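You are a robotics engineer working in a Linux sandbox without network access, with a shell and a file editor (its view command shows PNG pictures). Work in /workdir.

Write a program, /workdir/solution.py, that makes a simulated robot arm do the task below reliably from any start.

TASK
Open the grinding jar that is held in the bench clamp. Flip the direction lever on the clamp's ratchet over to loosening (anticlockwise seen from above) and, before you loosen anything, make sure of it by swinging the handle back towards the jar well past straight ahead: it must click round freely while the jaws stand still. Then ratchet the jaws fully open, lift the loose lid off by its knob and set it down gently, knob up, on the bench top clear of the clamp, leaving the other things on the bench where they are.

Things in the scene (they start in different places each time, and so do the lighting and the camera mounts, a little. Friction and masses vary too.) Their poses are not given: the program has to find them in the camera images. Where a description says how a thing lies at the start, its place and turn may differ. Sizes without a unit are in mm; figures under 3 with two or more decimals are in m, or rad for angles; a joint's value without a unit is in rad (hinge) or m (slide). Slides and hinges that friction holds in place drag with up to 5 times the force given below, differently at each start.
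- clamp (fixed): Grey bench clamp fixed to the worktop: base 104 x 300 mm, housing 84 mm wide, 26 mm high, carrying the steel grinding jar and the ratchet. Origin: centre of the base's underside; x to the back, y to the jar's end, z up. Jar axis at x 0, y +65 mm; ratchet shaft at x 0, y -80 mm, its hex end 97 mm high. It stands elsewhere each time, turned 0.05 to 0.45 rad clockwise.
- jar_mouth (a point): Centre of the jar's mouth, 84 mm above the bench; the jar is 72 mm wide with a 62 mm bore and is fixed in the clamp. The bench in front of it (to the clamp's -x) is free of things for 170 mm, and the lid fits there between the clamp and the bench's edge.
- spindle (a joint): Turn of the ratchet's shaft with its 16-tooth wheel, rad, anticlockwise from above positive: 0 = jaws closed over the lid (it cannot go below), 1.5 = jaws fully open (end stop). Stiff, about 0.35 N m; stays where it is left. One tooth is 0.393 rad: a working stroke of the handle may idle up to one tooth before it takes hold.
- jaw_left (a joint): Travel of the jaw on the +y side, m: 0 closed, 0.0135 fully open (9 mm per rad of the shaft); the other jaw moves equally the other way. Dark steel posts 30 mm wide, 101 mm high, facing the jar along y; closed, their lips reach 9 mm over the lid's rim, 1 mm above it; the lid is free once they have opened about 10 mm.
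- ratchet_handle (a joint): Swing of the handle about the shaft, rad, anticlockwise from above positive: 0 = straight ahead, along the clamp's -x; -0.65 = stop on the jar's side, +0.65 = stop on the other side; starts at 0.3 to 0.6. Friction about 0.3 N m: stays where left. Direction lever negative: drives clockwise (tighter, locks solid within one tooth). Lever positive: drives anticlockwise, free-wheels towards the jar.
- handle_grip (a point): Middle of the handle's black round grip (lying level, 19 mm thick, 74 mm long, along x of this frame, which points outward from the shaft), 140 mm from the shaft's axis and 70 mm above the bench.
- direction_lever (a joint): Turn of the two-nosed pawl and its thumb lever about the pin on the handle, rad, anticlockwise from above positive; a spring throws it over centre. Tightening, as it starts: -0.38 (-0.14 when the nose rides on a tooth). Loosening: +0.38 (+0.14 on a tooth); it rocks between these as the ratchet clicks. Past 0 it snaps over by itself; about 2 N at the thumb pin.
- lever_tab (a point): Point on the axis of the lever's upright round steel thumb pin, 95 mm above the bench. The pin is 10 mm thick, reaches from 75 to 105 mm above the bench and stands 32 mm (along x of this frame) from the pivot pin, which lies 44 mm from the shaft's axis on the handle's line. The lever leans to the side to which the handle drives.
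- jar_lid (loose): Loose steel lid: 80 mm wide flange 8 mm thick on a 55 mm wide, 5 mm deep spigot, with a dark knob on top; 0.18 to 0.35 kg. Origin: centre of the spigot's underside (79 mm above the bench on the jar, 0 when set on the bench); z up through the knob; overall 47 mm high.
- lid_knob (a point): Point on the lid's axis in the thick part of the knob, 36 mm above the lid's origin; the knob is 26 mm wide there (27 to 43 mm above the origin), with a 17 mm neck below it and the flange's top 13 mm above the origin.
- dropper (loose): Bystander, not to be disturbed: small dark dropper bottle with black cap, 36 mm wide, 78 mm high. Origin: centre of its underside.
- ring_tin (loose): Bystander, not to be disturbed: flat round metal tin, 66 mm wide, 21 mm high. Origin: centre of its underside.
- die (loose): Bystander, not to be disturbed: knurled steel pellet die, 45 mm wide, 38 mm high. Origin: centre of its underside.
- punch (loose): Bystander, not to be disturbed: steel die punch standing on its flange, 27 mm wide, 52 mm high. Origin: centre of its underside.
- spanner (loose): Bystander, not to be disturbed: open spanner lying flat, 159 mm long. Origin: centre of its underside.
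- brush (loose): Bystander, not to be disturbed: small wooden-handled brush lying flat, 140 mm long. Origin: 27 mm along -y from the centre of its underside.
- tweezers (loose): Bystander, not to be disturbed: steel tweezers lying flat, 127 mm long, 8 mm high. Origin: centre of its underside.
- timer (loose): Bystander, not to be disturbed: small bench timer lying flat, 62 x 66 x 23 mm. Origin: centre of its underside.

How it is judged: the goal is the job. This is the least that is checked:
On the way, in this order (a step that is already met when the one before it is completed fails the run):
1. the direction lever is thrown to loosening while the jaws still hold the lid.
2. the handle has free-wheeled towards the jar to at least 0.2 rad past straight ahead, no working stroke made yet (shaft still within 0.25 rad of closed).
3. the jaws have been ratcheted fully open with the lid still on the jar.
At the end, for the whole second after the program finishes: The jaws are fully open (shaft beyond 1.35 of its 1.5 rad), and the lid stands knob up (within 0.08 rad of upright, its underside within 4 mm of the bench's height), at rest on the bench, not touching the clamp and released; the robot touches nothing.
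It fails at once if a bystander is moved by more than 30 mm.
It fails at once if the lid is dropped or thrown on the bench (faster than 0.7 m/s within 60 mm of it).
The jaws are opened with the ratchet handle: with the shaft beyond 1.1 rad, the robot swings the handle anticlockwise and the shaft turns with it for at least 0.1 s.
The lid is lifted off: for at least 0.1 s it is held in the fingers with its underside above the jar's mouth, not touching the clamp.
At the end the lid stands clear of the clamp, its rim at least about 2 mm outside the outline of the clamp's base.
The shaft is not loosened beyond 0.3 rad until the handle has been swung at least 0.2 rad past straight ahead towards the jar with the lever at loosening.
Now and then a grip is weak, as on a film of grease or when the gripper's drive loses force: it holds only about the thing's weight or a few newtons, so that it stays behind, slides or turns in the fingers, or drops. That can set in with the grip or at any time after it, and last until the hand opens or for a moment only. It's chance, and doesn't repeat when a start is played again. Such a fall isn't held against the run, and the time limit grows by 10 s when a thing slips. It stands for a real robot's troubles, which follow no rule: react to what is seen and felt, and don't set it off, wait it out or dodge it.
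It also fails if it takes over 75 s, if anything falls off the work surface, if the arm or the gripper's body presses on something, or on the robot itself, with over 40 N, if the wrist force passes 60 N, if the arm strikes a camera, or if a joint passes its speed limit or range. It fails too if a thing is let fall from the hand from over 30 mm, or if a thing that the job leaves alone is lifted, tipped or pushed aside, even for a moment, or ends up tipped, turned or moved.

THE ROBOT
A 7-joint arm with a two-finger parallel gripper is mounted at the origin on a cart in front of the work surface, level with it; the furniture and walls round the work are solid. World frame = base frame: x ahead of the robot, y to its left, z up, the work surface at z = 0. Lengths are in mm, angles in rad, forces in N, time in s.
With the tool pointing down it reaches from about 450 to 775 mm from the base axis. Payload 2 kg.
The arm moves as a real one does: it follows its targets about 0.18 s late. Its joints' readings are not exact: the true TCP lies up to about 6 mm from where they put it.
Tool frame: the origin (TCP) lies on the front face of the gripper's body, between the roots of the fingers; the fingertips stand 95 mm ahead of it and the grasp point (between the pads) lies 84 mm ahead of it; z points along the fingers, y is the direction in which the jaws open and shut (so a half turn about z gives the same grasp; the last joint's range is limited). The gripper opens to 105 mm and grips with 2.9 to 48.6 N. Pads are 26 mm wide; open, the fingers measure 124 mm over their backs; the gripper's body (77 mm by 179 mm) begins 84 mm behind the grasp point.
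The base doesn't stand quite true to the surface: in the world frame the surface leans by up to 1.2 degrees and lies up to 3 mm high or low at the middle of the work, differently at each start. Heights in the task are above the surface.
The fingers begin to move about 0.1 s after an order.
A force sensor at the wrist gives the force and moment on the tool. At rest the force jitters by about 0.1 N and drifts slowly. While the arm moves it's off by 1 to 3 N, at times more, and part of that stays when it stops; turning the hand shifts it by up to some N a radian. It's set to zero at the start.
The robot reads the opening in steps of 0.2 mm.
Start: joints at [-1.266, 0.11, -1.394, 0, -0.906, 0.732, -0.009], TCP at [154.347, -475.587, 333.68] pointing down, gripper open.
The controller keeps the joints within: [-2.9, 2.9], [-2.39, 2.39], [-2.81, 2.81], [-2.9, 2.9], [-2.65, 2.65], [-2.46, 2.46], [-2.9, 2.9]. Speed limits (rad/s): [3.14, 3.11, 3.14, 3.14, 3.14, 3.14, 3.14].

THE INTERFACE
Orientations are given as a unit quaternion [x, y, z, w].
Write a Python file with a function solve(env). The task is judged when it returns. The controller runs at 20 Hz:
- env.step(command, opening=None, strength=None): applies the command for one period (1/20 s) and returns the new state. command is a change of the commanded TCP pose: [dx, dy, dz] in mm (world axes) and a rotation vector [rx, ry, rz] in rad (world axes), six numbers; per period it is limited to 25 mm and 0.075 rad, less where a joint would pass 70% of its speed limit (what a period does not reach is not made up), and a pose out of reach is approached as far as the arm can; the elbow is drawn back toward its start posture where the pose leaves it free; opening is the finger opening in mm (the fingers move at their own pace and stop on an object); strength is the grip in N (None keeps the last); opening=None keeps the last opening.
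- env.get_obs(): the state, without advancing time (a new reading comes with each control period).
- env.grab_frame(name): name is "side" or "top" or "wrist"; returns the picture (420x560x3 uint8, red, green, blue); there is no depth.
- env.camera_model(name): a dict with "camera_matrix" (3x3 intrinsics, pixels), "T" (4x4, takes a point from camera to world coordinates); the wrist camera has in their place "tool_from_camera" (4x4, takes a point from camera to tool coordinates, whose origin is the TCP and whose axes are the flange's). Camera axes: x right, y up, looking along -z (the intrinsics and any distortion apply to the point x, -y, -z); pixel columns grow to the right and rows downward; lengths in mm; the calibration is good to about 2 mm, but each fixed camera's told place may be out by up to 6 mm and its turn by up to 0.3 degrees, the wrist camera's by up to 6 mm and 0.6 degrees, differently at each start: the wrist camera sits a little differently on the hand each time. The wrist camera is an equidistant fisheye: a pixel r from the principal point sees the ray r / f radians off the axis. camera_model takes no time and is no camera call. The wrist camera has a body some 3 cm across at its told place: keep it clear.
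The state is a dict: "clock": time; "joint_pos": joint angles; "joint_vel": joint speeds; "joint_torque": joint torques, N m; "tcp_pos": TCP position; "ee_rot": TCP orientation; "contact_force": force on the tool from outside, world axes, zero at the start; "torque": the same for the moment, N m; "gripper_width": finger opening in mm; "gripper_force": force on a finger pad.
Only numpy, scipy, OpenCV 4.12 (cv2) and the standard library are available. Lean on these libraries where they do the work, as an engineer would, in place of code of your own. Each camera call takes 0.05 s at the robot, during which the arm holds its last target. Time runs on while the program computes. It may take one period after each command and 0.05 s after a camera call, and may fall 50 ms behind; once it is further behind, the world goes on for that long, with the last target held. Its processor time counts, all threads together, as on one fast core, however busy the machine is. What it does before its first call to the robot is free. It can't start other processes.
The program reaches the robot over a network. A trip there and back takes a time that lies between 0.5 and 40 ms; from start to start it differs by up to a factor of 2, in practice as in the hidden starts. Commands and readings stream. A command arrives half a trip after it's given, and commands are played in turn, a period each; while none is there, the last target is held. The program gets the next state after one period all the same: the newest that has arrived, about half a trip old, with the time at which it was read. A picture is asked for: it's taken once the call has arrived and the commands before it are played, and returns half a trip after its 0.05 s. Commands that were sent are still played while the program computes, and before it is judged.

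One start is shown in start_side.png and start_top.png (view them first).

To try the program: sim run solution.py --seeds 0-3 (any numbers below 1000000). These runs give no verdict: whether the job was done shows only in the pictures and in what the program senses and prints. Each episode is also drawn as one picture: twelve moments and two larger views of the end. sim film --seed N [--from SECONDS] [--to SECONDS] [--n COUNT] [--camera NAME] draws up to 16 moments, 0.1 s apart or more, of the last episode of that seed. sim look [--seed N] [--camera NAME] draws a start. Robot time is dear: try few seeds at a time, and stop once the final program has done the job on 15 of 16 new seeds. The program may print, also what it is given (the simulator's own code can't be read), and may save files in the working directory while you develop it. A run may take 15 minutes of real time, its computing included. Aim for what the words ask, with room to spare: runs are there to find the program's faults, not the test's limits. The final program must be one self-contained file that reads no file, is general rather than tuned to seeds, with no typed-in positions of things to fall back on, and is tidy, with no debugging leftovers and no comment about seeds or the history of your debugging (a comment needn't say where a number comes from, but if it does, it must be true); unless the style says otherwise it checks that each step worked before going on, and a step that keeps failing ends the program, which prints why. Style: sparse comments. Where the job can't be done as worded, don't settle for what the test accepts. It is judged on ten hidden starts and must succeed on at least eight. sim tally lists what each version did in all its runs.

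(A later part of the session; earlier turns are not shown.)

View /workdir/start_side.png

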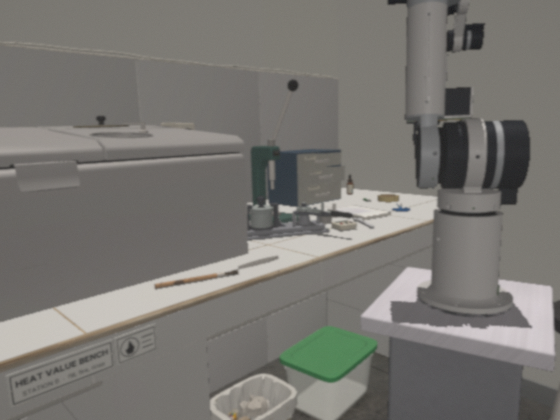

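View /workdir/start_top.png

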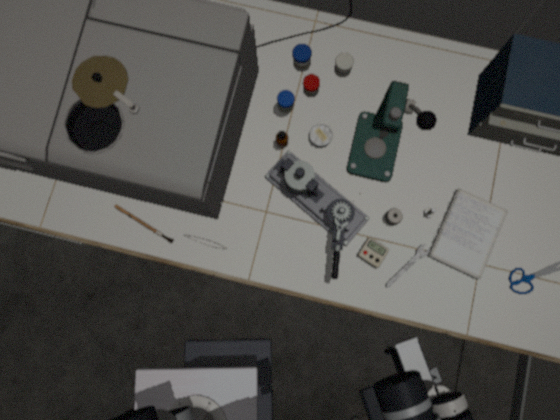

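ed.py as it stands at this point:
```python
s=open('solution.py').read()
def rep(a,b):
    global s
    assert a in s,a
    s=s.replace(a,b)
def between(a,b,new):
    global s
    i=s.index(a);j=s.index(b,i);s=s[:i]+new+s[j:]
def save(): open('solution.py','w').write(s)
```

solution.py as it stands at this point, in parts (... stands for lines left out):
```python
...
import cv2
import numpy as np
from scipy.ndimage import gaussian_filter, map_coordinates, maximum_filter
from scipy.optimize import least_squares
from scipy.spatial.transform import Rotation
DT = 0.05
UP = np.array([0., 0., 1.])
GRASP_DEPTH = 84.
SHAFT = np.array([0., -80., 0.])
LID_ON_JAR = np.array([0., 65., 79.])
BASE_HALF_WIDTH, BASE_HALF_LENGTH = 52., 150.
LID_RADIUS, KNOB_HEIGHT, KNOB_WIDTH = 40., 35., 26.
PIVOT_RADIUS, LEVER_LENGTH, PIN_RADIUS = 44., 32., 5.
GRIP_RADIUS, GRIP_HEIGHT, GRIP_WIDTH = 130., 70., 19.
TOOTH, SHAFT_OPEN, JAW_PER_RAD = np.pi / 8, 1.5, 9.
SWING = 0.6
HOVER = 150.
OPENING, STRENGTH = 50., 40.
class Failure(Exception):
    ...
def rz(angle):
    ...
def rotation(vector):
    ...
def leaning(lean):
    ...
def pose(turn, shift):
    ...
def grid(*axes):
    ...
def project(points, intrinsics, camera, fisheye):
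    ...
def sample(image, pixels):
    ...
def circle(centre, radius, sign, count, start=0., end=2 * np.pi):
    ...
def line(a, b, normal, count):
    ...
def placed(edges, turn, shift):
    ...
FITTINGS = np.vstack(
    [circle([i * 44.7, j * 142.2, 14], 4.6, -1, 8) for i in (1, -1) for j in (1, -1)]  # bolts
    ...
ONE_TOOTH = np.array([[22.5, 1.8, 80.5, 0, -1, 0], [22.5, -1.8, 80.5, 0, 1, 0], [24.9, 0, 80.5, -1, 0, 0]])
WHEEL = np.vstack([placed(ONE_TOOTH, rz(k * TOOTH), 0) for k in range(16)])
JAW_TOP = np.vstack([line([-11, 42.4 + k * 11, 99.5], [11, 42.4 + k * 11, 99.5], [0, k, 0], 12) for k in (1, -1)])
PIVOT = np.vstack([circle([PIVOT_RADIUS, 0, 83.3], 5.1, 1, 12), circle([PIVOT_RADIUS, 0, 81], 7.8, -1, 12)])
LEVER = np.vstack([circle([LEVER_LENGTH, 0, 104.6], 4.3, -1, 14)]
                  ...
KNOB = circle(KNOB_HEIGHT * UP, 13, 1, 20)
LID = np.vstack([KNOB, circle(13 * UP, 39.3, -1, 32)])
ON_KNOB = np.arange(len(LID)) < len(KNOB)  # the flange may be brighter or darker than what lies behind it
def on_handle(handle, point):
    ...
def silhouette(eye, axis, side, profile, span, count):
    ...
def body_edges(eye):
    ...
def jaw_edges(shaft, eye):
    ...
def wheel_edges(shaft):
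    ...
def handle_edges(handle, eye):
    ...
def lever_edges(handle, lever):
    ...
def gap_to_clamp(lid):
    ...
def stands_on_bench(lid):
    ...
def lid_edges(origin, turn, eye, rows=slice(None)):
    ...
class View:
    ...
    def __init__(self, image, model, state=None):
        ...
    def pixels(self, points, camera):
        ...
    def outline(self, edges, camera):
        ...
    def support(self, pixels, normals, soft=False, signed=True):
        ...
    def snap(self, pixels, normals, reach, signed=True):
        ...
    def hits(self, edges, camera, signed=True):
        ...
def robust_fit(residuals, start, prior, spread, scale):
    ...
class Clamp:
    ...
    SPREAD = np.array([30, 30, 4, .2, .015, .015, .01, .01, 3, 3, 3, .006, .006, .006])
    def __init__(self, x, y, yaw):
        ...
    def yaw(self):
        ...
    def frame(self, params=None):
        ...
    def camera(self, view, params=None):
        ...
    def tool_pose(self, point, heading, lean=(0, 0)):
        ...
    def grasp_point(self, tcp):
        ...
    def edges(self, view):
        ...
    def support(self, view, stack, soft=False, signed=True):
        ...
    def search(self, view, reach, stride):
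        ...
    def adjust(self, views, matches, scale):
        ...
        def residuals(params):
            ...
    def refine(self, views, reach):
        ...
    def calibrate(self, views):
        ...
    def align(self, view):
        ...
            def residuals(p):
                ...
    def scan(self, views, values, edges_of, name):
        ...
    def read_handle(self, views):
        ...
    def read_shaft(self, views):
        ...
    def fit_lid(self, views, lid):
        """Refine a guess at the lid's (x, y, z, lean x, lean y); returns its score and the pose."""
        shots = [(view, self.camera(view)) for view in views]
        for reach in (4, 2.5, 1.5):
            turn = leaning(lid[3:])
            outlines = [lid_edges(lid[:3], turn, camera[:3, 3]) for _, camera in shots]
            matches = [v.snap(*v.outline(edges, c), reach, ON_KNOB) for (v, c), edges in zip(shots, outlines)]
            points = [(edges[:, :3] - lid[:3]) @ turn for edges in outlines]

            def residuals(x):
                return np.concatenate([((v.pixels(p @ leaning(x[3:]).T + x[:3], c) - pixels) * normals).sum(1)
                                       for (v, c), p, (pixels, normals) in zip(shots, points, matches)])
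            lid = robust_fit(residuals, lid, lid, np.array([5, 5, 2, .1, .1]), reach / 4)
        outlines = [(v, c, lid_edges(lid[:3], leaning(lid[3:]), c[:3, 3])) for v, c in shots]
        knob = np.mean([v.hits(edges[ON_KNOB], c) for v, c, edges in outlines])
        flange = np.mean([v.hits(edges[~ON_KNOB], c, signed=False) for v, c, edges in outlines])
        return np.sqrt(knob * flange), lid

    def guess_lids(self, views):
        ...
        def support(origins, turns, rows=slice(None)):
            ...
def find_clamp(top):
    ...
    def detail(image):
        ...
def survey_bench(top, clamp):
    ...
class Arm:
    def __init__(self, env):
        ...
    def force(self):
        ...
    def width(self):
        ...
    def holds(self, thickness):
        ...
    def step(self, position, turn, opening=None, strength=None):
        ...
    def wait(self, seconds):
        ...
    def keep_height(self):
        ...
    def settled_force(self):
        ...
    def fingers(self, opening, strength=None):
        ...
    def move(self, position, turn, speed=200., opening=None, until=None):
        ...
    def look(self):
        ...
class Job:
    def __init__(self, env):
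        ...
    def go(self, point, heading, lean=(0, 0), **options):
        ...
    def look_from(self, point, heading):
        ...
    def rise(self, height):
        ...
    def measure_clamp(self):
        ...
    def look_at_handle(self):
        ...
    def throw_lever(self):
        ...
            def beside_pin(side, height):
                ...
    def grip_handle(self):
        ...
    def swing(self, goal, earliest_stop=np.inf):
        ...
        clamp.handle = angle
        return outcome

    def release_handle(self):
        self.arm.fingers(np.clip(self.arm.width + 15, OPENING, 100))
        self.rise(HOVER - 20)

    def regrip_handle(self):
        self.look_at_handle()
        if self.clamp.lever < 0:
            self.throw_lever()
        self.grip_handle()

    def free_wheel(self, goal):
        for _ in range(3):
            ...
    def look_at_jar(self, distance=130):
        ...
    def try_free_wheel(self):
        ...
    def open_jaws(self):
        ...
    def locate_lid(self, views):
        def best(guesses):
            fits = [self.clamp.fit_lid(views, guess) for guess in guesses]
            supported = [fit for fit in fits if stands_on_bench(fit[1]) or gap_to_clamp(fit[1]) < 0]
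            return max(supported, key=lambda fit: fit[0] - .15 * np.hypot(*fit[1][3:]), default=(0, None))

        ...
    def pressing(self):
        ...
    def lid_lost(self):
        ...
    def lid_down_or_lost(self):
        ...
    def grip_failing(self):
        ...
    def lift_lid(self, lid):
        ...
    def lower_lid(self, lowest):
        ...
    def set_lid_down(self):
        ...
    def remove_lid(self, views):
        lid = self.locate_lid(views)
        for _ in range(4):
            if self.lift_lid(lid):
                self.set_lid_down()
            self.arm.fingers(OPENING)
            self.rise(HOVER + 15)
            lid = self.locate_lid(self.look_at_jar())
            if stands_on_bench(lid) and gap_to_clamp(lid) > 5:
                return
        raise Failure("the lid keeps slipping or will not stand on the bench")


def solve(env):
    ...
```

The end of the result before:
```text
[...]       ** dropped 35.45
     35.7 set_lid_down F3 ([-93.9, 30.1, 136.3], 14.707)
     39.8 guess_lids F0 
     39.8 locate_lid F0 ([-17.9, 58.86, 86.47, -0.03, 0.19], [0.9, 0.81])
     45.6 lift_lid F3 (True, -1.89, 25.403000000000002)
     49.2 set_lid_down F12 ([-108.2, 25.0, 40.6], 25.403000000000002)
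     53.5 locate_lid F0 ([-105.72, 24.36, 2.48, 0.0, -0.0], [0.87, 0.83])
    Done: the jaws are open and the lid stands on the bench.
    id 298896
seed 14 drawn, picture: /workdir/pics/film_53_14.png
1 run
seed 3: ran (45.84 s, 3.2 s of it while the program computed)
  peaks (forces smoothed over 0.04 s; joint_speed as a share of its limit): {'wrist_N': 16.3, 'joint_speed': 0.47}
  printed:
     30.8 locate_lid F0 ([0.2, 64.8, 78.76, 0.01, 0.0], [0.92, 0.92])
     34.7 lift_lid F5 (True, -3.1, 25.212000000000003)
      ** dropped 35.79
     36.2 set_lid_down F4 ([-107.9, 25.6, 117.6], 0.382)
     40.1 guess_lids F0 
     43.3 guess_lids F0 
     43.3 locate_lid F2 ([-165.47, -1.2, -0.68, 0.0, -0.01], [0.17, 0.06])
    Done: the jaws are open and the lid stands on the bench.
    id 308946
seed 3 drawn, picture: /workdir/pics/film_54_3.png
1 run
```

```bash
cd /workdir; python3 - <<'E'
from ed import *
rep("return np.sqrt(knob * flange), lid","return np.sqrt(knob * flange) - .15 * np.hypot(*lid[3:]), lid  # a leaning outline fits clutter more easily")
rep("fit[0] - .15 * np.hypot(*fit[1][3:])","fit[0]")
rep('''    def regrip_handle(self):
''','''    def regrip_handle(self):
        print("Taking hold of the handle again.")
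''')
rep('''                return
        raise Failure("the lid keeps''','''                return
            print("The lid is not on the bench and clear of the clamp yet.")
        raise Failure("the lid keeps''')
rep('''                self.set_lid_down()
''','''                self.set_lid_down()
            if self.grip_failing():
                print("The grip on the lid was weak or lost.")
''')
save()
E
cat solution.py; awk 'length>120' solution.py
```

```text
"""Open the grinding jar: throw the lever, try the free-wheel, ratchet the jaws open, set the lid down."""
import cv2
import numpy as np
from scipy.ndimage import gaussian_filter, map_coordinates, maximum_filter
from scipy.optimize import least_squares
from scipy.spatial.transform import Rotation

DT = 0.05
UP = np.array([0., 0., 1.])
GRASP_DEPTH = 84.
SHAFT = np.array([0., -80., 0.])
LID_ON_JAR = np.array([0., 65., 79.])
BASE_HALF_WIDTH, BASE_HALF_LENGTH = 52., 150.
LID_RADIUS, KNOB_HEIGHT, KNOB_WIDTH = 40., 35., 26.
PIVOT_RADIUS, LEVER_LENGTH, PIN_RADIUS = 44., 32., 5.
GRIP_RADIUS, GRIP_HEIGHT, GRIP_WIDTH = 130., 70., 19.
TOOTH, SHAFT_OPEN, JAW_PER_RAD = np.pi / 8, 1.5, 9.
SWING = 0.6
HOVER = 150.
OPENING, STRENGTH = 50., 40.


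class Failure(Exception):
    pass


def rz(angle):
    c, s = np.cos(angle), np.sin(angle)
    return np.array([[c, -s, 0], [s, c, 0], [0, 0, 1.]])


def rotation(vector):
    return Rotation.from_rotvec(vector).as_matrix()


def leaning(lean):
    return rotation([*lean, 0])


def pose(turn, shift):
    matrix = np.eye(4)
    matrix[:3, :3], matrix[:3, 3] = turn, shift
    return matrix


def grid(*axes):
    return np.stack(np.meshgrid(*axes, indexing="ij"), -1).astype(float)


def project(points, intrinsics, camera, fisheye):
    p = (points - camera[:3, 3]) @ camera[:3, :3] * [1, -1, -1]
    r = np.hypot(p[..., 0], p[..., 1]) + 1e-9
    scale = np.arctan2(r, p[..., 2]) / r if fisheye else 1 / p[..., 2]
    return p[..., :2] * scale[..., None] * intrinsics[0, 0] + intrinsics[:2, 2]


def sample(image, pixels):
    return cv2.remap(image, pixels.astype(np.float32), None, cv2.INTER_LINEAR)


# Edge models, in the clamp's frame: each row is a point and its dark-to-bright direction.

def circle(centre, radius, sign, count, start=0., end=2 * np.pi):
    a = start + (np.arange(count) + .5) / count * (end - start)
    out = np.c_[np.cos(a), np.sin(a), 0 * a]
    return np.c_[centre + radius * out, sign * out]


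def line(a, b, normal, count):
    return np.c_[np.linspace(a, b, count), np.tile(normal, (count, 1))]


def placed(edges, turn, shift):
    return np.hstack([edges[:, :3] @ turn.T + shift, edges[:, 3:] @ turn.T])


FITTINGS = np.vstack(
    [circle([i * 44.7, j * 142.2, 14], 4.6, -1, 8) for i in (1, -1) for j in (1, -1)]  # bolts
    + [circle(SHAFT + [-20.3, k * 41.7, 61.5], 4.6, -1, 10) for k in (1, -1)]  # the handle's stops
    + [line([-14, -13.5, 26], [14, -13.5, 26], [0, -1, 0], 8)]  # end of the jaws' slideway
    + [circle(SHAFT + 60.5 * UP, 38.6, 1, 20, -1.9, 1.9), circle(SHAFT + 97 * UP, 5.6, -1, 16)])
ONE_TOOTH = np.array([[22.5, 1.8, 80.5, 0, -1, 0], [22.5, -1.8, 80.5, 0, 1, 0], [24.9, 0, 80.5, -1, 0, 0]])
WHEEL = np.vstack([placed(ONE_TOOTH, rz(k * TOOTH), 0) for k in range(16)])
JAW_TOP = np.vstack([line([-11, 42.4 + k * 11, 99.5], [11, 42.4 + k * 11, 99.5], [0, k, 0], 12) for k in (1, -1)])
PIVOT = np.vstack([circle([PIVOT_RADIUS, 0, 83.3], 5.1, 1, 12), circle([PIVOT_RADIUS, 0, 81], 7.8, -1, 12)])
LEVER = np.vstack([circle([LEVER_LENGTH, 0, 104.6], 4.3, -1, 14)]
                  + [line([11, k * 3.6, 79.5], [23, k * 3.6, 79.5], [0, -k, 0], 6) for k in (1, -1)])
KNOB = circle(KNOB_HEIGHT * UP, 13, 1, 20)
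LID = np.vstack([KNOB, circle(13 * UP, 39.3, -1, 32)])
ON_KNOB = np.arange(len(LID)) < len(KNOB)  # the flange may be brighter or darker than what lies behind it


def on_handle(handle, point):
    return SHAFT + rz(np.pi + handle) @ point


def silhouette(eye, axis, side, profile, span, count):
    """The outline of one side of a dark block: whichever (place, height) of `profile` lies furthest out from `eye`."""
    place, height = max(profile, key=lambda p: side * (p[0] - eye[axis]) / (eye[2] - p[1]))
    edges = np.zeros((count, 6))
    edges[:, [axis, 2, 3 + axis]] = place, height, side
    edges[:, 1 - axis] = np.linspace(*span, count)
    return edges


def body_edges(eye):
    sides = [silhouette(eye, 0, k, [(k * 52, 0), (k * 52, 7), (k * 41.5, 25)], (-135, 135), 24) for k in (1, -1)]
    ends = [silhouette(eye, 1, k, [(k * 150, 0), (k * 150, 7)], (-38, 38), 7) for k in (1, -1)]
    return np.vstack([FITTINGS] + sides + ends)


def jaw_edges(shaft, eye):
    """The ends of the jaws' tops, darker than their background but brighter than their own sides."""
    top = placed(JAW_TOP, np.eye(3), [0, JAW_PER_RAD * shaft, 0])
    jaws = np.vstack([placed(top, rz(a), LID_ON_JAR * [1, 1, 0]) for a in (0, np.pi)])
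    jaws[((eye - jaws[:, :3]) * jaws[:, 3:]).sum(1) > 20, 3:] *= -1
    return jaws


def wheel_edges(shaft):
    return placed(WHEEL, rz(shaft), SHAFT)


def handle_edges(handle, eye):
    turn = rz(np.pi + handle)
    _, y, z = (eye - SHAFT - GRIP_HEIGHT * UP) @ turn
    across = np.array([0, z, -y]) / np.hypot(y, z)
    sides = [line([110, 0, GRIP_HEIGHT] + 8.8 * n, [165, 0, GRIP_HEIGHT] + 8.8 * n, n, 10) for n in (across, -across)]
    return placed(np.vstack([PIVOT] + sides), turn, SHAFT)


def lever_edges(handle, lever):
    return placed(LEVER, rz(np.pi + handle + lever), on_handle(handle, [PIVOT_RADIUS, 0, 0]))


def gap_to_clamp(lid):
    return np.linalg.norm(np.maximum(abs(lid[:2]) - [BASE_HALF_WIDTH, BASE_HALF_LENGTH], 0)) - LID_RADIUS


def stands_on_bench(lid):
    return abs(lid[2]) < 7 and np.hypot(*lid[3:]) < .12


def lid_edges(origin, turn, eye, rows=slice(None)):
    """The lid's outline seen from `eye`; `origin` and `turn` may be stacks."""
    origin, axes = origin[..., None, :], np.swapaxes(turn, -1, -2)
    points, normals = LID[rows, :3] @ axes + origin, LID[rows, 3:] @ axes
    facing = np.sign((normals * (eye - origin)).sum(-1)) * ON_KNOB[rows]
    points = points - 7.5 * facing[..., None] * axes[..., 2:, :]
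    return np.concatenate(np.broadcast_arrays(points, normals), -1)


class View:
    """A picture's gradients; `state` is the arm's state for a wrist picture."""

    def __init__(self, image, model, state=None):
        self.image, self.model, self.on_wrist = image, model, state is not None
        grey = cv2.GaussianBlur(np.sqrt(image.mean(2, dtype=np.float32)), (0, 0), .7)
        self.gradient = np.dstack([cv2.Sobel(grey, -1, 1, 0), cv2.Sobel(grey, -1, 0, 1)]) / 8
        if self.on_wrist:
            self.tcp, self.turn = state["tcp_pos"], Rotation.from_quat(state["ee_rot"]).as_matrix()
            for row, column in ((205, 245), (228, 410), (300, None)):  # hidden by the hand
                self.gradient[row:, :column] = 0
        self.play = np.eye(4)
        self.soft_gradient = 2 * cv2.GaussianBlur(self.gradient, (0, 0), 1.5)

    def pixels(self, points, camera):
        return project(points, self.model["camera_matrix"], camera, self.on_wrist)

    def outline(self, edges, camera):
        pixels = self.pixels(edges[..., :3], camera)
        normals = self.pixels(edges[..., :3] + .5 * edges[..., 3:], camera) - pixels
        return pixels, normals / np.linalg.norm(normals, axis=-1, keepdims=True)

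    def support(self, pixels, normals, soft=False, signed=True):
        """How well the picture bears out each of a stack of outlines, up to 1."""
        slope = (sample(self.soft_gradient if soft else self.gradient, pixels) * normals).sum(-1)
        return np.clip(np.where(signed, slope, abs(slope)) / .3, -.5, 1).mean(-1)

    def snap(self, pixels, normals, reach, signed=True):
        """The strongest edge along each normal; the normal is zeroed where there is none."""
        steps = np.arange(-reach, reach + .01, .25)
        along = (pixels[:, None] + steps[:, None] * normals[:, None]).astype(np.float32)
        slope = (cv2.remap(self.gradient, along, None, cv2.INTER_CUBIC) * normals[:, None]).sum(-1)
        slope = np.where(signed, slope.T, abs(slope.T))
        best = slope.argmax(0)
        found = (slope.max(0) > .12) & (best > 0) & (best < len(steps) - 1)
        return pixels + steps[best, None] * normals, normals * found[:, None]

    def hits(self, edges, camera, signed=True):
        """The share of `edges` that the picture shows within about a millimetre and a half."""
        distance = np.linalg.norm(edges[:, :3] - camera[:3, 3], axis=1).min()
        reach = 1.7 * self.model["camera_matrix"][0, 0] / distance
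        return self.snap(*self.outline(edges, camera), reach, signed)[1].any(1).mean()


def robust_fit(residuals, start, prior, spread, scale):
    """Least squares with Cauchy weights on the residuals and none on the prior."""
    x = start
    for _ in range(2):
        weights = 1 / np.hypot(1, residuals(x) / scale)
        x = least_squares(lambda p: np.r_[residuals(p) * weights, (p - prior) / spread],
                          x, x_scale=spread, max_nfev=5).x
    return x


class Clamp:
    """The clamp's pose and joints, estimated together with the wrist camera's errors."""

    # Clamp x, y, z, yaw and lean; tool lean; camera shift and turn.
    SPREAD = np.array([30, 30, 4, .2, .015, .015, .01, .01, 3, 3, 3, .006, .006, .006])

    def __init__(self, x, y, yaw):
        self.prior = np.r_[x, y, 0, yaw, np.zeros(10)]
        self.params = self.prior.copy()
        self.handle, self.lever, self.shaft = None, None, 0.

    @property
    def yaw(self):
        return self.params[3]

    def frame(self, params=None):
        p = self.params if params is None else params
        return pose(leaning(p[4:6]) @ rz(p[3]), p[:3])

    def camera(self, view, params=None):
        p = self.params if params is None else params
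        if view.on_wrist:
            tool = pose(leaning(p[6:8]) @ view.turn, view.tcp)
            camera = tool @ view.model["tool_from_camera"] @ pose(rotation(p[11:]), p[8:11])
        else:
            camera = view.model["T"]
        return view.play @ np.linalg.inv(self.frame(p)) @ camera

    def tool_pose(self, point, heading, lean=(0, 0)):
        """TCP pose with the grasp point at `point` and the camera towards `heading`."""
        frame, tilt = self.frame(), leaning(lean)
        turn = frame[:3, :3] @ tilt @ rz(heading) @ np.diag([-1., 1, -1])
        return (frame[:3, :3] @ (point + GRASP_DEPTH * tilt[:, 2]) + frame[:3, 3],
                Rotation.from_matrix(leaning(-self.params[6:8]) @ turn))

    def grasp_point(self, tcp):
        frame = self.frame()
        return (tcp - frame[:3, 3]) @ frame[:3, :3] - GRASP_DEPTH * UP

    def edges(self, view):
        eye = self.camera(view)[:3, 3]
        parts = [body_edges(eye), wheel_edges(self.shaft), jaw_edges(self.shaft, eye)]
        if self.handle is None:
            return np.vstack(parts + [lid_edges(LID_ON_JAR, np.eye(3), eye)])
        return np.vstack(parts + [handle_edges(self.handle, eye), lever_edges(self.handle, self.lever)])

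    def support(self, view, stack, soft=False, signed=True):
        return view.support(*view.outline(np.asarray(stack), self.camera(view)), soft, signed)

    def search(self, view, reach, stride):
        """The best (score, pixels, normals) of the whole outline over small turns and image shifts."""
        shifts = grid(*[np.arange(-reach, reach + .1, stride)] * 2).reshape(-1, 1, 2)
        edges, camera, found = self.edges(view), self.camera(view), []
        for turn in np.linspace(-.06, .06, 7):
            pixels, normals = view.outline(placed(edges, rz(turn), 0), camera)
            scores = view.support(pixels + shifts, normals, soft=stride > 1)
            found.append((scores.max(), pixels + shifts[scores.argmax()], normals))
        return max(found, key=lambda f: f[0])

    def adjust(self, views, matches, scale):
        points = [self.edges(view)[:, :3] for view in views]

        def residuals(params):
            return np.concatenate([((view.pixels(p, self.camera(view, params)) - pixels) * normals).sum(1)
                                   for view, p, (pixels, normals) in zip(views, points, matches)])
        self.params = robust_fit(residuals, self.params, self.prior, self.SPREAD, scale)

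    def refine(self, views, reach):
        matches = [view.snap(*view.outline(self.edges(view), self.camera(view)), reach) for view in views]
        self.adjust(views, matches, reach / 3)

    def calibrate(self, views):
        self.handle = None
        self.adjust(views, [self.search(view, 28, 2)[1:] for view in views], 50)
        self.refine(views, 3)
        self.read_handle(views)
        self.refine(views, 2.5)
        self.refine(views, 1.5)
        return min(self.support(view, [self.edges(view)])[0] for view in views)

    def align(self, view):
        """Take the arm's play out of one picture by matching the clamp's fixed parts."""
        camera = self.camera(view)
        edges = body_edges(camera[:3, 3])
        nudges = grid(*[np.linspace(-3, 3, 7)] * 2, [0], [0], [0], np.linspace(-.024, .024, 7)).reshape(-1, 6)
        x = nudges[self.support(view, [placed(edges, rz(n[5]), n[:3]) for n in nudges], True).argmax()]
        for reach in (2.5, 1.5):
            pixels, normals = view.snap(*view.outline(placed(edges, rotation(x[3:]), x[:3]), camera), reach)

            def residuals(p):
                return ((view.pixels(edges[:, :3] @ rotation(p[3:]).T + p[:3], camera) - pixels) * normals).sum(1)
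            x = robust_fit(residuals, x, 0, np.array([2, 2, 1, .003, .003, .02]), reach / 3)
        view.play = np.linalg.inv(pose(rotation(x[3:]), x[:3])) @ view.play
        return view

    def scan(self, views, values, edges_of, name):
        scores = 0
        for view in views:
            eye = self.camera(view)[:3, 3]
            scores = scores + self.support(view, [edges_of(value, eye) for value in values]) / len(views)
        if scores.max() < .12:
            raise Failure(f"cannot make out the {name}")
        return values[scores.argmax()]

    def read_handle(self, views):
        self.handle = self.scan(views, np.arange(-.7, .7, .007), handle_edges, "handle")
        self.lever = self.scan(views, np.arange(-.46, .47, .02), lambda a, _: lever_edges(self.handle, a), "lever")

    def read_shaft(self, views):
        """The teeth give the shaft's turn within one tooth, and the jaws say which tooth."""
        phase = self.scan(views, np.arange(-.1, TOOTH - .1, .01), lambda a, _: wheel_edges(a), "ratchet wheel")
        turns = np.arange(phase, SHAFT_OPEN + .12, TOOTH)
        hits = np.zeros(len(turns))
        for view in views:
            camera = self.camera(view)
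            hits += [view.hits(jaw_edges(turn, camera[:3, 3]), camera) for turn in turns]
        self.shaft = turns[hits.argmax()]

    def fit_lid(self, views, lid):
        """Refine a guess at the lid's (x, y, z, lean x, lean y); returns its score and the pose."""
        shots = [(view, self.camera(view)) for view in views]
        for reach in (4, 2.5, 1.5):
            turn = leaning(lid[3:])
            outlines = [lid_edges(lid[:3], turn, camera[:3, 3]) for _, camera in shots]
            matches = [v.snap(*v.outline(edges, c), reach, ON_KNOB) for (v, c), edges in zip(shots, outlines)]
            points = [(edges[:, :3] - lid[:3]) @ turn for edges in outlines]

            def residuals(x):
< truncated lines 335-398 >
...ind the clamp in the top picture")
    clamp.adjust([top], [top.snap(pixels, normals, 1.5)], 3)
    return clamp


def survey_bench(top, clamp):
    """A free spot for the lid, and the heading along the bench's edge, both in the clamp's frame."""
    camera = clamp.camera(top)
    colour = np.log(top.image.astype(np.float32) + 10)
    depths = np.arange(-400., -110)
    strip = grid(depths, np.arange(-300, 300, 12), [0])[:, :, 0]
    turns = np.arange(-.8, .8, .012) - clamp.yaw
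    strips = np.array([sample(colour, top.pixels(strip @ rz(t).T, camera))[..., 0] for t in turns])
    rises = np.median(np.gradient(strips, axis=1), 2)
    i, j = np.unravel_index(rises.argmax(), rises.shape)

    cell = 2.
    area = grid(np.arange(-190, -62, cell), np.arange(-60, 120, cell), [0])[:, :, 0]
    patch = cv2.GaussianBlur(sample(colour, top.pixels(area, camera)), (0, 0), .7)
    on_bench = area @ rz(turns[i])[:, 0] - depths[j]
    dark = cv2.morphologyEx(patch, cv2.MORPH_BLACKHAT, np.ones((11, 11)))
    things = (dark[..., 0] > .07) & (dark[..., 2] < 1.4 * dark[..., 0]) & (on_bench > 15)  # not the orange joints
    to_things = cell * cv2.distanceTransform((~things).astype(np.uint8), cv2.DIST_L2, 5).astype(float)
    spots = grid(np.arange(-116, -99), np.arange(12, 39), [0]).reshape(-1, 3)
    index = ((spots - area[0, 0])[:, :2] / cell).T
    room = np.min([map_coordinates(np.minimum(to_things, on_bench + 8), index, order=1),
                   -spots[:, 0] - BASE_HALF_WIDTH], 0) - LID_RADIUS
    merit = np.minimum(room, 16) - .05 * np.linalg.norm(spots - spots.mean(0), axis=1)
    return spots[merit.argmax()], turns[i] - np.pi / 2


class Arm:
    def __init__(self, env):
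        self.env, self.state = env, env.get_obs()
        self.position, self.turn = np.array(self.state["tcp_pos"]), Rotation.from_quat(self.state["ee_rot"])

    @property
    def force(self):
        return np.array(self.state["contact_force"])

    @property
    def width(self):
        return self.state["gripper_width"]

    def holds(self, thickness):
        return -5 < self.width - thickness < 3  # the pads give a little

    def step(self, position, turn, opening=None, strength=None):
        command = np.r_[position - self.position, (turn * self.turn.inv()).as_rotvec()]
        self.state = self.env.step(command, opening, strength)
        self.position, self.turn = position, turn

    def wait(self, seconds):
        for _ in range(round(seconds / DT)):
            self.step(self.position, self.turn)

    def keep_height(self):
        """Take the height reached as the target, so that the stiff arm stops pushing."""
        self.step(np.r_[self.position[:2], self.state["tcp_pos"][2]], self.turn)

    def settled_force(self):
        readings = []
        for _ in range(7):
            self.wait(DT)
            readings.append(self.force)
        return np.mean(readings[3:], 0)

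    def fingers(self, opening, strength=None):
        widths = []
        while len(widths) < 7 or (np.ptp(widths[-3:]) > .3 and len(widths) < 40):
            self.step(self.position, self.turn, opening, strength)
            widths.append(self.width)

    def move(self, position, turn, speed=200., opening=None, until=None):
        """Move smoothly at a mean `speed`; returns True if `until` cut the move short."""
        start, start_turn, start_force = self.position, self.turn, self.force
        twist = (turn * start_turn.inv()).as_rotvec()
        distance = np.linalg.norm(position - start)
        count = int(max(distance / speed, np.sqrt(distance / 250), np.linalg.norm(twist) / .85) / DT) + 1
        for share in (1 - np.cos(np.pi * np.arange(1, count + 1) / count)) / 2:
            self.step(start + share * (position - start), Rotation.from_rotvec(share * twist) * start_turn, opening)
            if until and until():
                return True
            if np.linalg.norm(self.force) > np.linalg.norm(start_force) + 25:
                raise Failure("the hand ran into something")
        return False

    def look(self):
        self.wait(.4)
        image = self.env.grab_frame("wrist")
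        self.state = self.env.get_obs()
        return View(image, self.env.camera_model("wrist"), self.state)


class Job:
    def __init__(self, env):
        self.arm = Arm(env)
        top = View(env.grab_frame("top"), env.camera_model("top"))
        rough = find_clamp(top)
        # Heading along the bench keeps the gripper's long body away from whatever stands beside the jar.
        self.spot, self.lid_heading = survey_bench(top, rough)
        self.clamp = Clamp(*rough.params[:2], rough.yaw)
        self.rest_force, self.working_load = np.zeros(3), 0.

    def go(self, point, heading, lean=(0, 0), **options):
        return self.arm.move(*self.clamp.tool_pose(np.asarray(point, float), heading, lean), **options)

    def look_from(self, point, heading):
        self.go(point, heading)
        return self.clamp.align(self.arm.look())

    def rise(self, height):
        arm = self.arm
        arm.move(arm.position + max(height - self.clamp.grasp_point(arm.position)[2], 0) * UP, arm.turn)

    def measure_clamp(self):
        stations = [([-50, 0, 195], -1.2), ([-115, -50, 190], -.2), ([-105, -125, 175], .6)]
        for _ in range(2):
            views = []
            for point, heading in stations:
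                self.go(point, heading, opening=OPENING)
                views.append(self.arm.look())
            if self.clamp.calibrate(views) > .35:
                return
            self.clamp.params = self.clamp.prior.copy()
            stations = [(point + 20 * UP, heading) for point, heading in reversed(stations)]
        raise Failure("the wrist pictures do not match the clamp")

    def look_at_handle(self):
        handle = self.clamp.handle
        self.rise(HOVER - 20)
        self.clamp.read_handle([self.look_from(on_handle(handle, [GRIP_RADIUS, 0, HOVER]), handle)])

    def throw_lever(self):
        """Straddle the thumb pin and push it over centre with the inside of one finger."""
        arm, clamp = self.arm, self.clamp
        for beyond_centre in (5, 7, 9):
            handle = clamp.handle

            def beside_pin(side, height):
                return on_handle(handle, [PIVOT_RADIUS + LEVER_LENGTH - 1, side, height])
            self.go(beside_pin(0, 135), handle, opening=OPENING)
            rest = arm.force
            if not self.go(beside_pin(0, 103), handle, speed=45, until=lambda: arm.force[2] - rest[2] > 6):
                rest = arm.force
                self.go(beside_pin(beyond_centre + OPENING / 2 - PIN_RADIUS, 103), handle, speed=18,
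                        until=lambda: np.linalg.norm(arm.force - rest) > 12)
                arm.wait(.3)
                self.go(beside_pin(8, 103), handle)
            self.look_at_handle()
            if clamp.lever > .03:
                return
        raise Failure("the direction lever will not go over to loosening")

    def grip_handle(self):
        arm = self.arm
        for _ in range(3):
            handle, rest = self.clamp.handle, arm.force
            blocked = self.go(on_handle(handle, [GRIP_RADIUS, 0, GRIP_HEIGHT - 2]), handle, speed=90, opening=OPENING,
                              until=lambda: arm.force[2] - rest[2] > 8)
            if not blocked:
                self.rest_force = arm.settled_force()
                arm.keep_height()
                arm.fingers(0, STRENGTH)
                if arm.holds(GRIP_WIDTH):
                    return
            arm.fingers(OPENING)
            self.look_at_handle()
        raise Failure("cannot get hold of the handle")

    def swing(self, goal, earliest_stop=np.inf):
        """Swing the held handle, yielding along it and upwards. Returns "arrived", "stopped" or "slipped"."""
        arm, clamp = self.arm, self.clamp
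        x, y, z = clamp.grasp_point(arm.position) - SHAFT
        angle, hold = np.arctan2(-y, -x), np.array([np.hypot(x, y), 0, z])
        sign, speed, load, outcome, settling = np.sign(goal - angle), 0., 0., "arrived", 0
        while settling < 6:
            left = max(sign * (goal - angle), 0) if outcome == "arrived" else 0
            settling += left < 1e-4
            speed = min(speed + DT, .5, np.sqrt(2 * left), .25 + 3 * max(earliest_stop - angle, 0))
            angle += sign * min(speed * DT, left)
            force = (arm.force - self.rest_force) @ rz(clamp.yaw + np.pi + angle)
            hold += np.clip(.025 * (force - np.clip(force, -3, 3)), -.3, .3) * [1, 0, 1]
            arm.step(*clamp.tool_pose(on_handle(angle, hold), angle))
            load += .4 * (-sign * (force[1] + 1000 * arm.state["torque"][2] / hold[0]) - load)
            if sign > 0 and angle < earliest_stop:
                self.working_load = max(self.working_load, load)
            if not arm.holds(GRIP_WIDTH):
                outcome = "slipped"
            elif load > (min(self.working_load + 4, 36) if sign > 0 else 22) or np.linalg.norm(force) > 45:
                outcome = "stopped"
        clamp.handle = angle
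        return outcome

    def release_handle(self):
        self.arm.fingers(np.clip(self.arm.width + 15, OPENING, 100))
        self.rise(HOVER - 20)

    def regrip_handle(self):
        print("Taking hold of the handle again.")
        self.look_at_handle()
        if self.clamp.lever < 0:
            self.throw_lever()
        self.grip_handle()

    def free_wheel(self, goal):
        for _ in range(3):
            if self.swing(goal) == "arrived":
                if goal < -.4:  # only from here does the camera see a jaw
                    self.clamp.read_shaft([self.clamp.align(self.arm.look())])
                return
            self.release_handle()
            self.regrip_handle()
        raise Failure("the handle does not free-wheel towards the jar")

    def look_at_jar(self, distance=130):
        nearer_first = sorted((-105, -30), key=lambda y: abs(y - self.clamp.grasp_point(self.arm.position)[1]))
        return [self.look_from([-distance, y, 200], 0) for y in nearer_first]

    def try_free_wheel(self):
        self.grip_handle()
        self.free_wheel(-SWING)
        if self.clamp.shaft > .2:
            raise Failure("the jaws moved while the free-wheel was being tried")

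    def open_jaws(self):
        """Ratchet until the jaws are seen fully open; returns the pictures that show it."""
        arm, clamp = self.arm, self.clamp
        for _ in range(6):
            earliest_stop = clamp.handle + SHAFT_OPEN - clamp.shaft
            outcome = self.swing(SWING, earliest_stop)
            if outcome != "arrived" or clamp.handle > earliest_stop:
                if outcome != "slipped":
                    self.swing(clamp.handle - .06)  # unload the springy end stop before letting go
                self.release_handle()
                views = self.look_at_jar()
                clamp.read_shaft(views)
                if clamp.shaft > SHAFT_OPEN - .05:
                    return views
                self.regrip_handle()
            self.free_wheel(max(-SWING, SWING - (SHAFT_OPEN - clamp.shaft) - TOOTH - .25))
        raise Failure("the jaws will not open fully")

    def locate_lid(self, views):
        def best(guesses):
            fits = [self.clamp.fit_lid(views, guess) for guess in guesses]
            supported = [fit for fit in fits if stands_on_bench(fit[1]) or gap_to_clamp(fit[1]) < 0]
            return max(supported, key=lambda fit: fit[0], default=(0, None))

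        expected = [np.r_[LID_ON_JAR, 0, 0], np.r_[self.spot, 0, 0]]
        for distance in (None, 190, 85):
            if distance:
                views = self.look_at_jar(distance)
            score, lid = best(expected)
            if score < .7:
                score, lid = best(expected + self.clamp.guess_lids(views))
            if score > .55:
                return lid
        raise Failure("cannot see the lid with its knob up")

    def pressing(self):
        return self.arm.force[2] - self.rest_force[2] > 4

    def lid_lost(self):
        return not self.arm.holds(KNOB_WIDTH)

    def lid_down_or_lost(self):
        return self.pressing() or self.lid_lost()

    def grip_failing(self):
        return self.lid_lost() or self.arm.state["gripper_force"] < STRENGTH / 2

    def lift_lid(self, lid):
        """Take the lid by its knob; returns whether it hangs firmly in the hand."""
        arm, heading = self.arm, self.lid_heading
        knob = lid[:3] + KNOB_HEIGHT * leaning(lid[3:])[:, 2]
        lean = np.clip(lid[3:], -.2, .2) * (np.hypot(*lid[3:]) > .1)
        self.go([*knob[:2], max(HOVER + 5, knob[2] + 40)], heading, opening=OPENING)
        self.go(knob + 40 * leaning(lean)[:, 2], heading, lean)
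        arm.wait(.1)
        self.rest_force = arm.force
        if self.go(knob, heading, lean, speed=55, until=self.pressing):
            return False
        self.rest_force = arm.settled_force()
        arm.fingers(0, STRENGTH)
        over_clamp = lid[0] > -BASE_HALF_WIDTH - 10
        lifted = knob + (22 + over_clamp * max(LID_ON_JAR[2] - lid[2], 0)) * UP
        self.go(lifted, heading, lean, speed=45, until=self.grip_failing)
        if self.rest_force[2] - arm.settled_force()[2] > .7 and not self.grip_failing():
            return True
        self.lower_lid(knob[2])
        return False

    def lower_lid(self, lowest):
        """Creep down until the lid rests on something."""
        arm = self.arm
        while self.clamp.grasp_point(arm.position)[2] > lowest and not self.lid_down_or_lost():
            arm.step(arm.position - .5 * UP, arm.turn)
        arm.keep_height()
        arm.wait(.15)

    def set_lid_down(self):
        carried = self.clamp.grasp_point(self.arm.position)[2]
        if not self.go(self.spot + carried * UP, self.lid_heading, speed=140, until=self.lid_lost):
            self.go(self.spot + (KNOB_HEIGHT + 20) * UP, self.lid_heading, speed=110, until=self.lid_down_or_lost)
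            self.lower_lid(KNOB_HEIGHT - 9)

    def remove_lid(self, views):
        lid = self.locate_lid(views)
        for _ in range(4):
            if self.lift_lid(lid):
                self.set_lid_down()
            if self.grip_failing():
                print("The grip on the lid was weak or lost.")
            self.arm.fingers(OPENING)
            self.rise(HOVER + 15)
            lid = self.locate_lid(self.look_at_jar())
            if stands_on_bench(lid) and gap_to_clamp(lid) > 5:
                return
            print("The lid is not on the bench and clear of the clamp yet.")
        raise Failure("the lid keeps slipping or will not stand on the bench")


def solve(env):
    cv2.setNumThreads(1)
    try:
        job = Job(env)
        job.measure_clamp()
        job.throw_lever()
        job.try_free_wheel()
        job.remove_lid(job.open_jaws())
        print("Done: the jaws are open and the lid stands on the bench.")
    except Failure as failure:
        print(f"Stopped: {failure}.")
```

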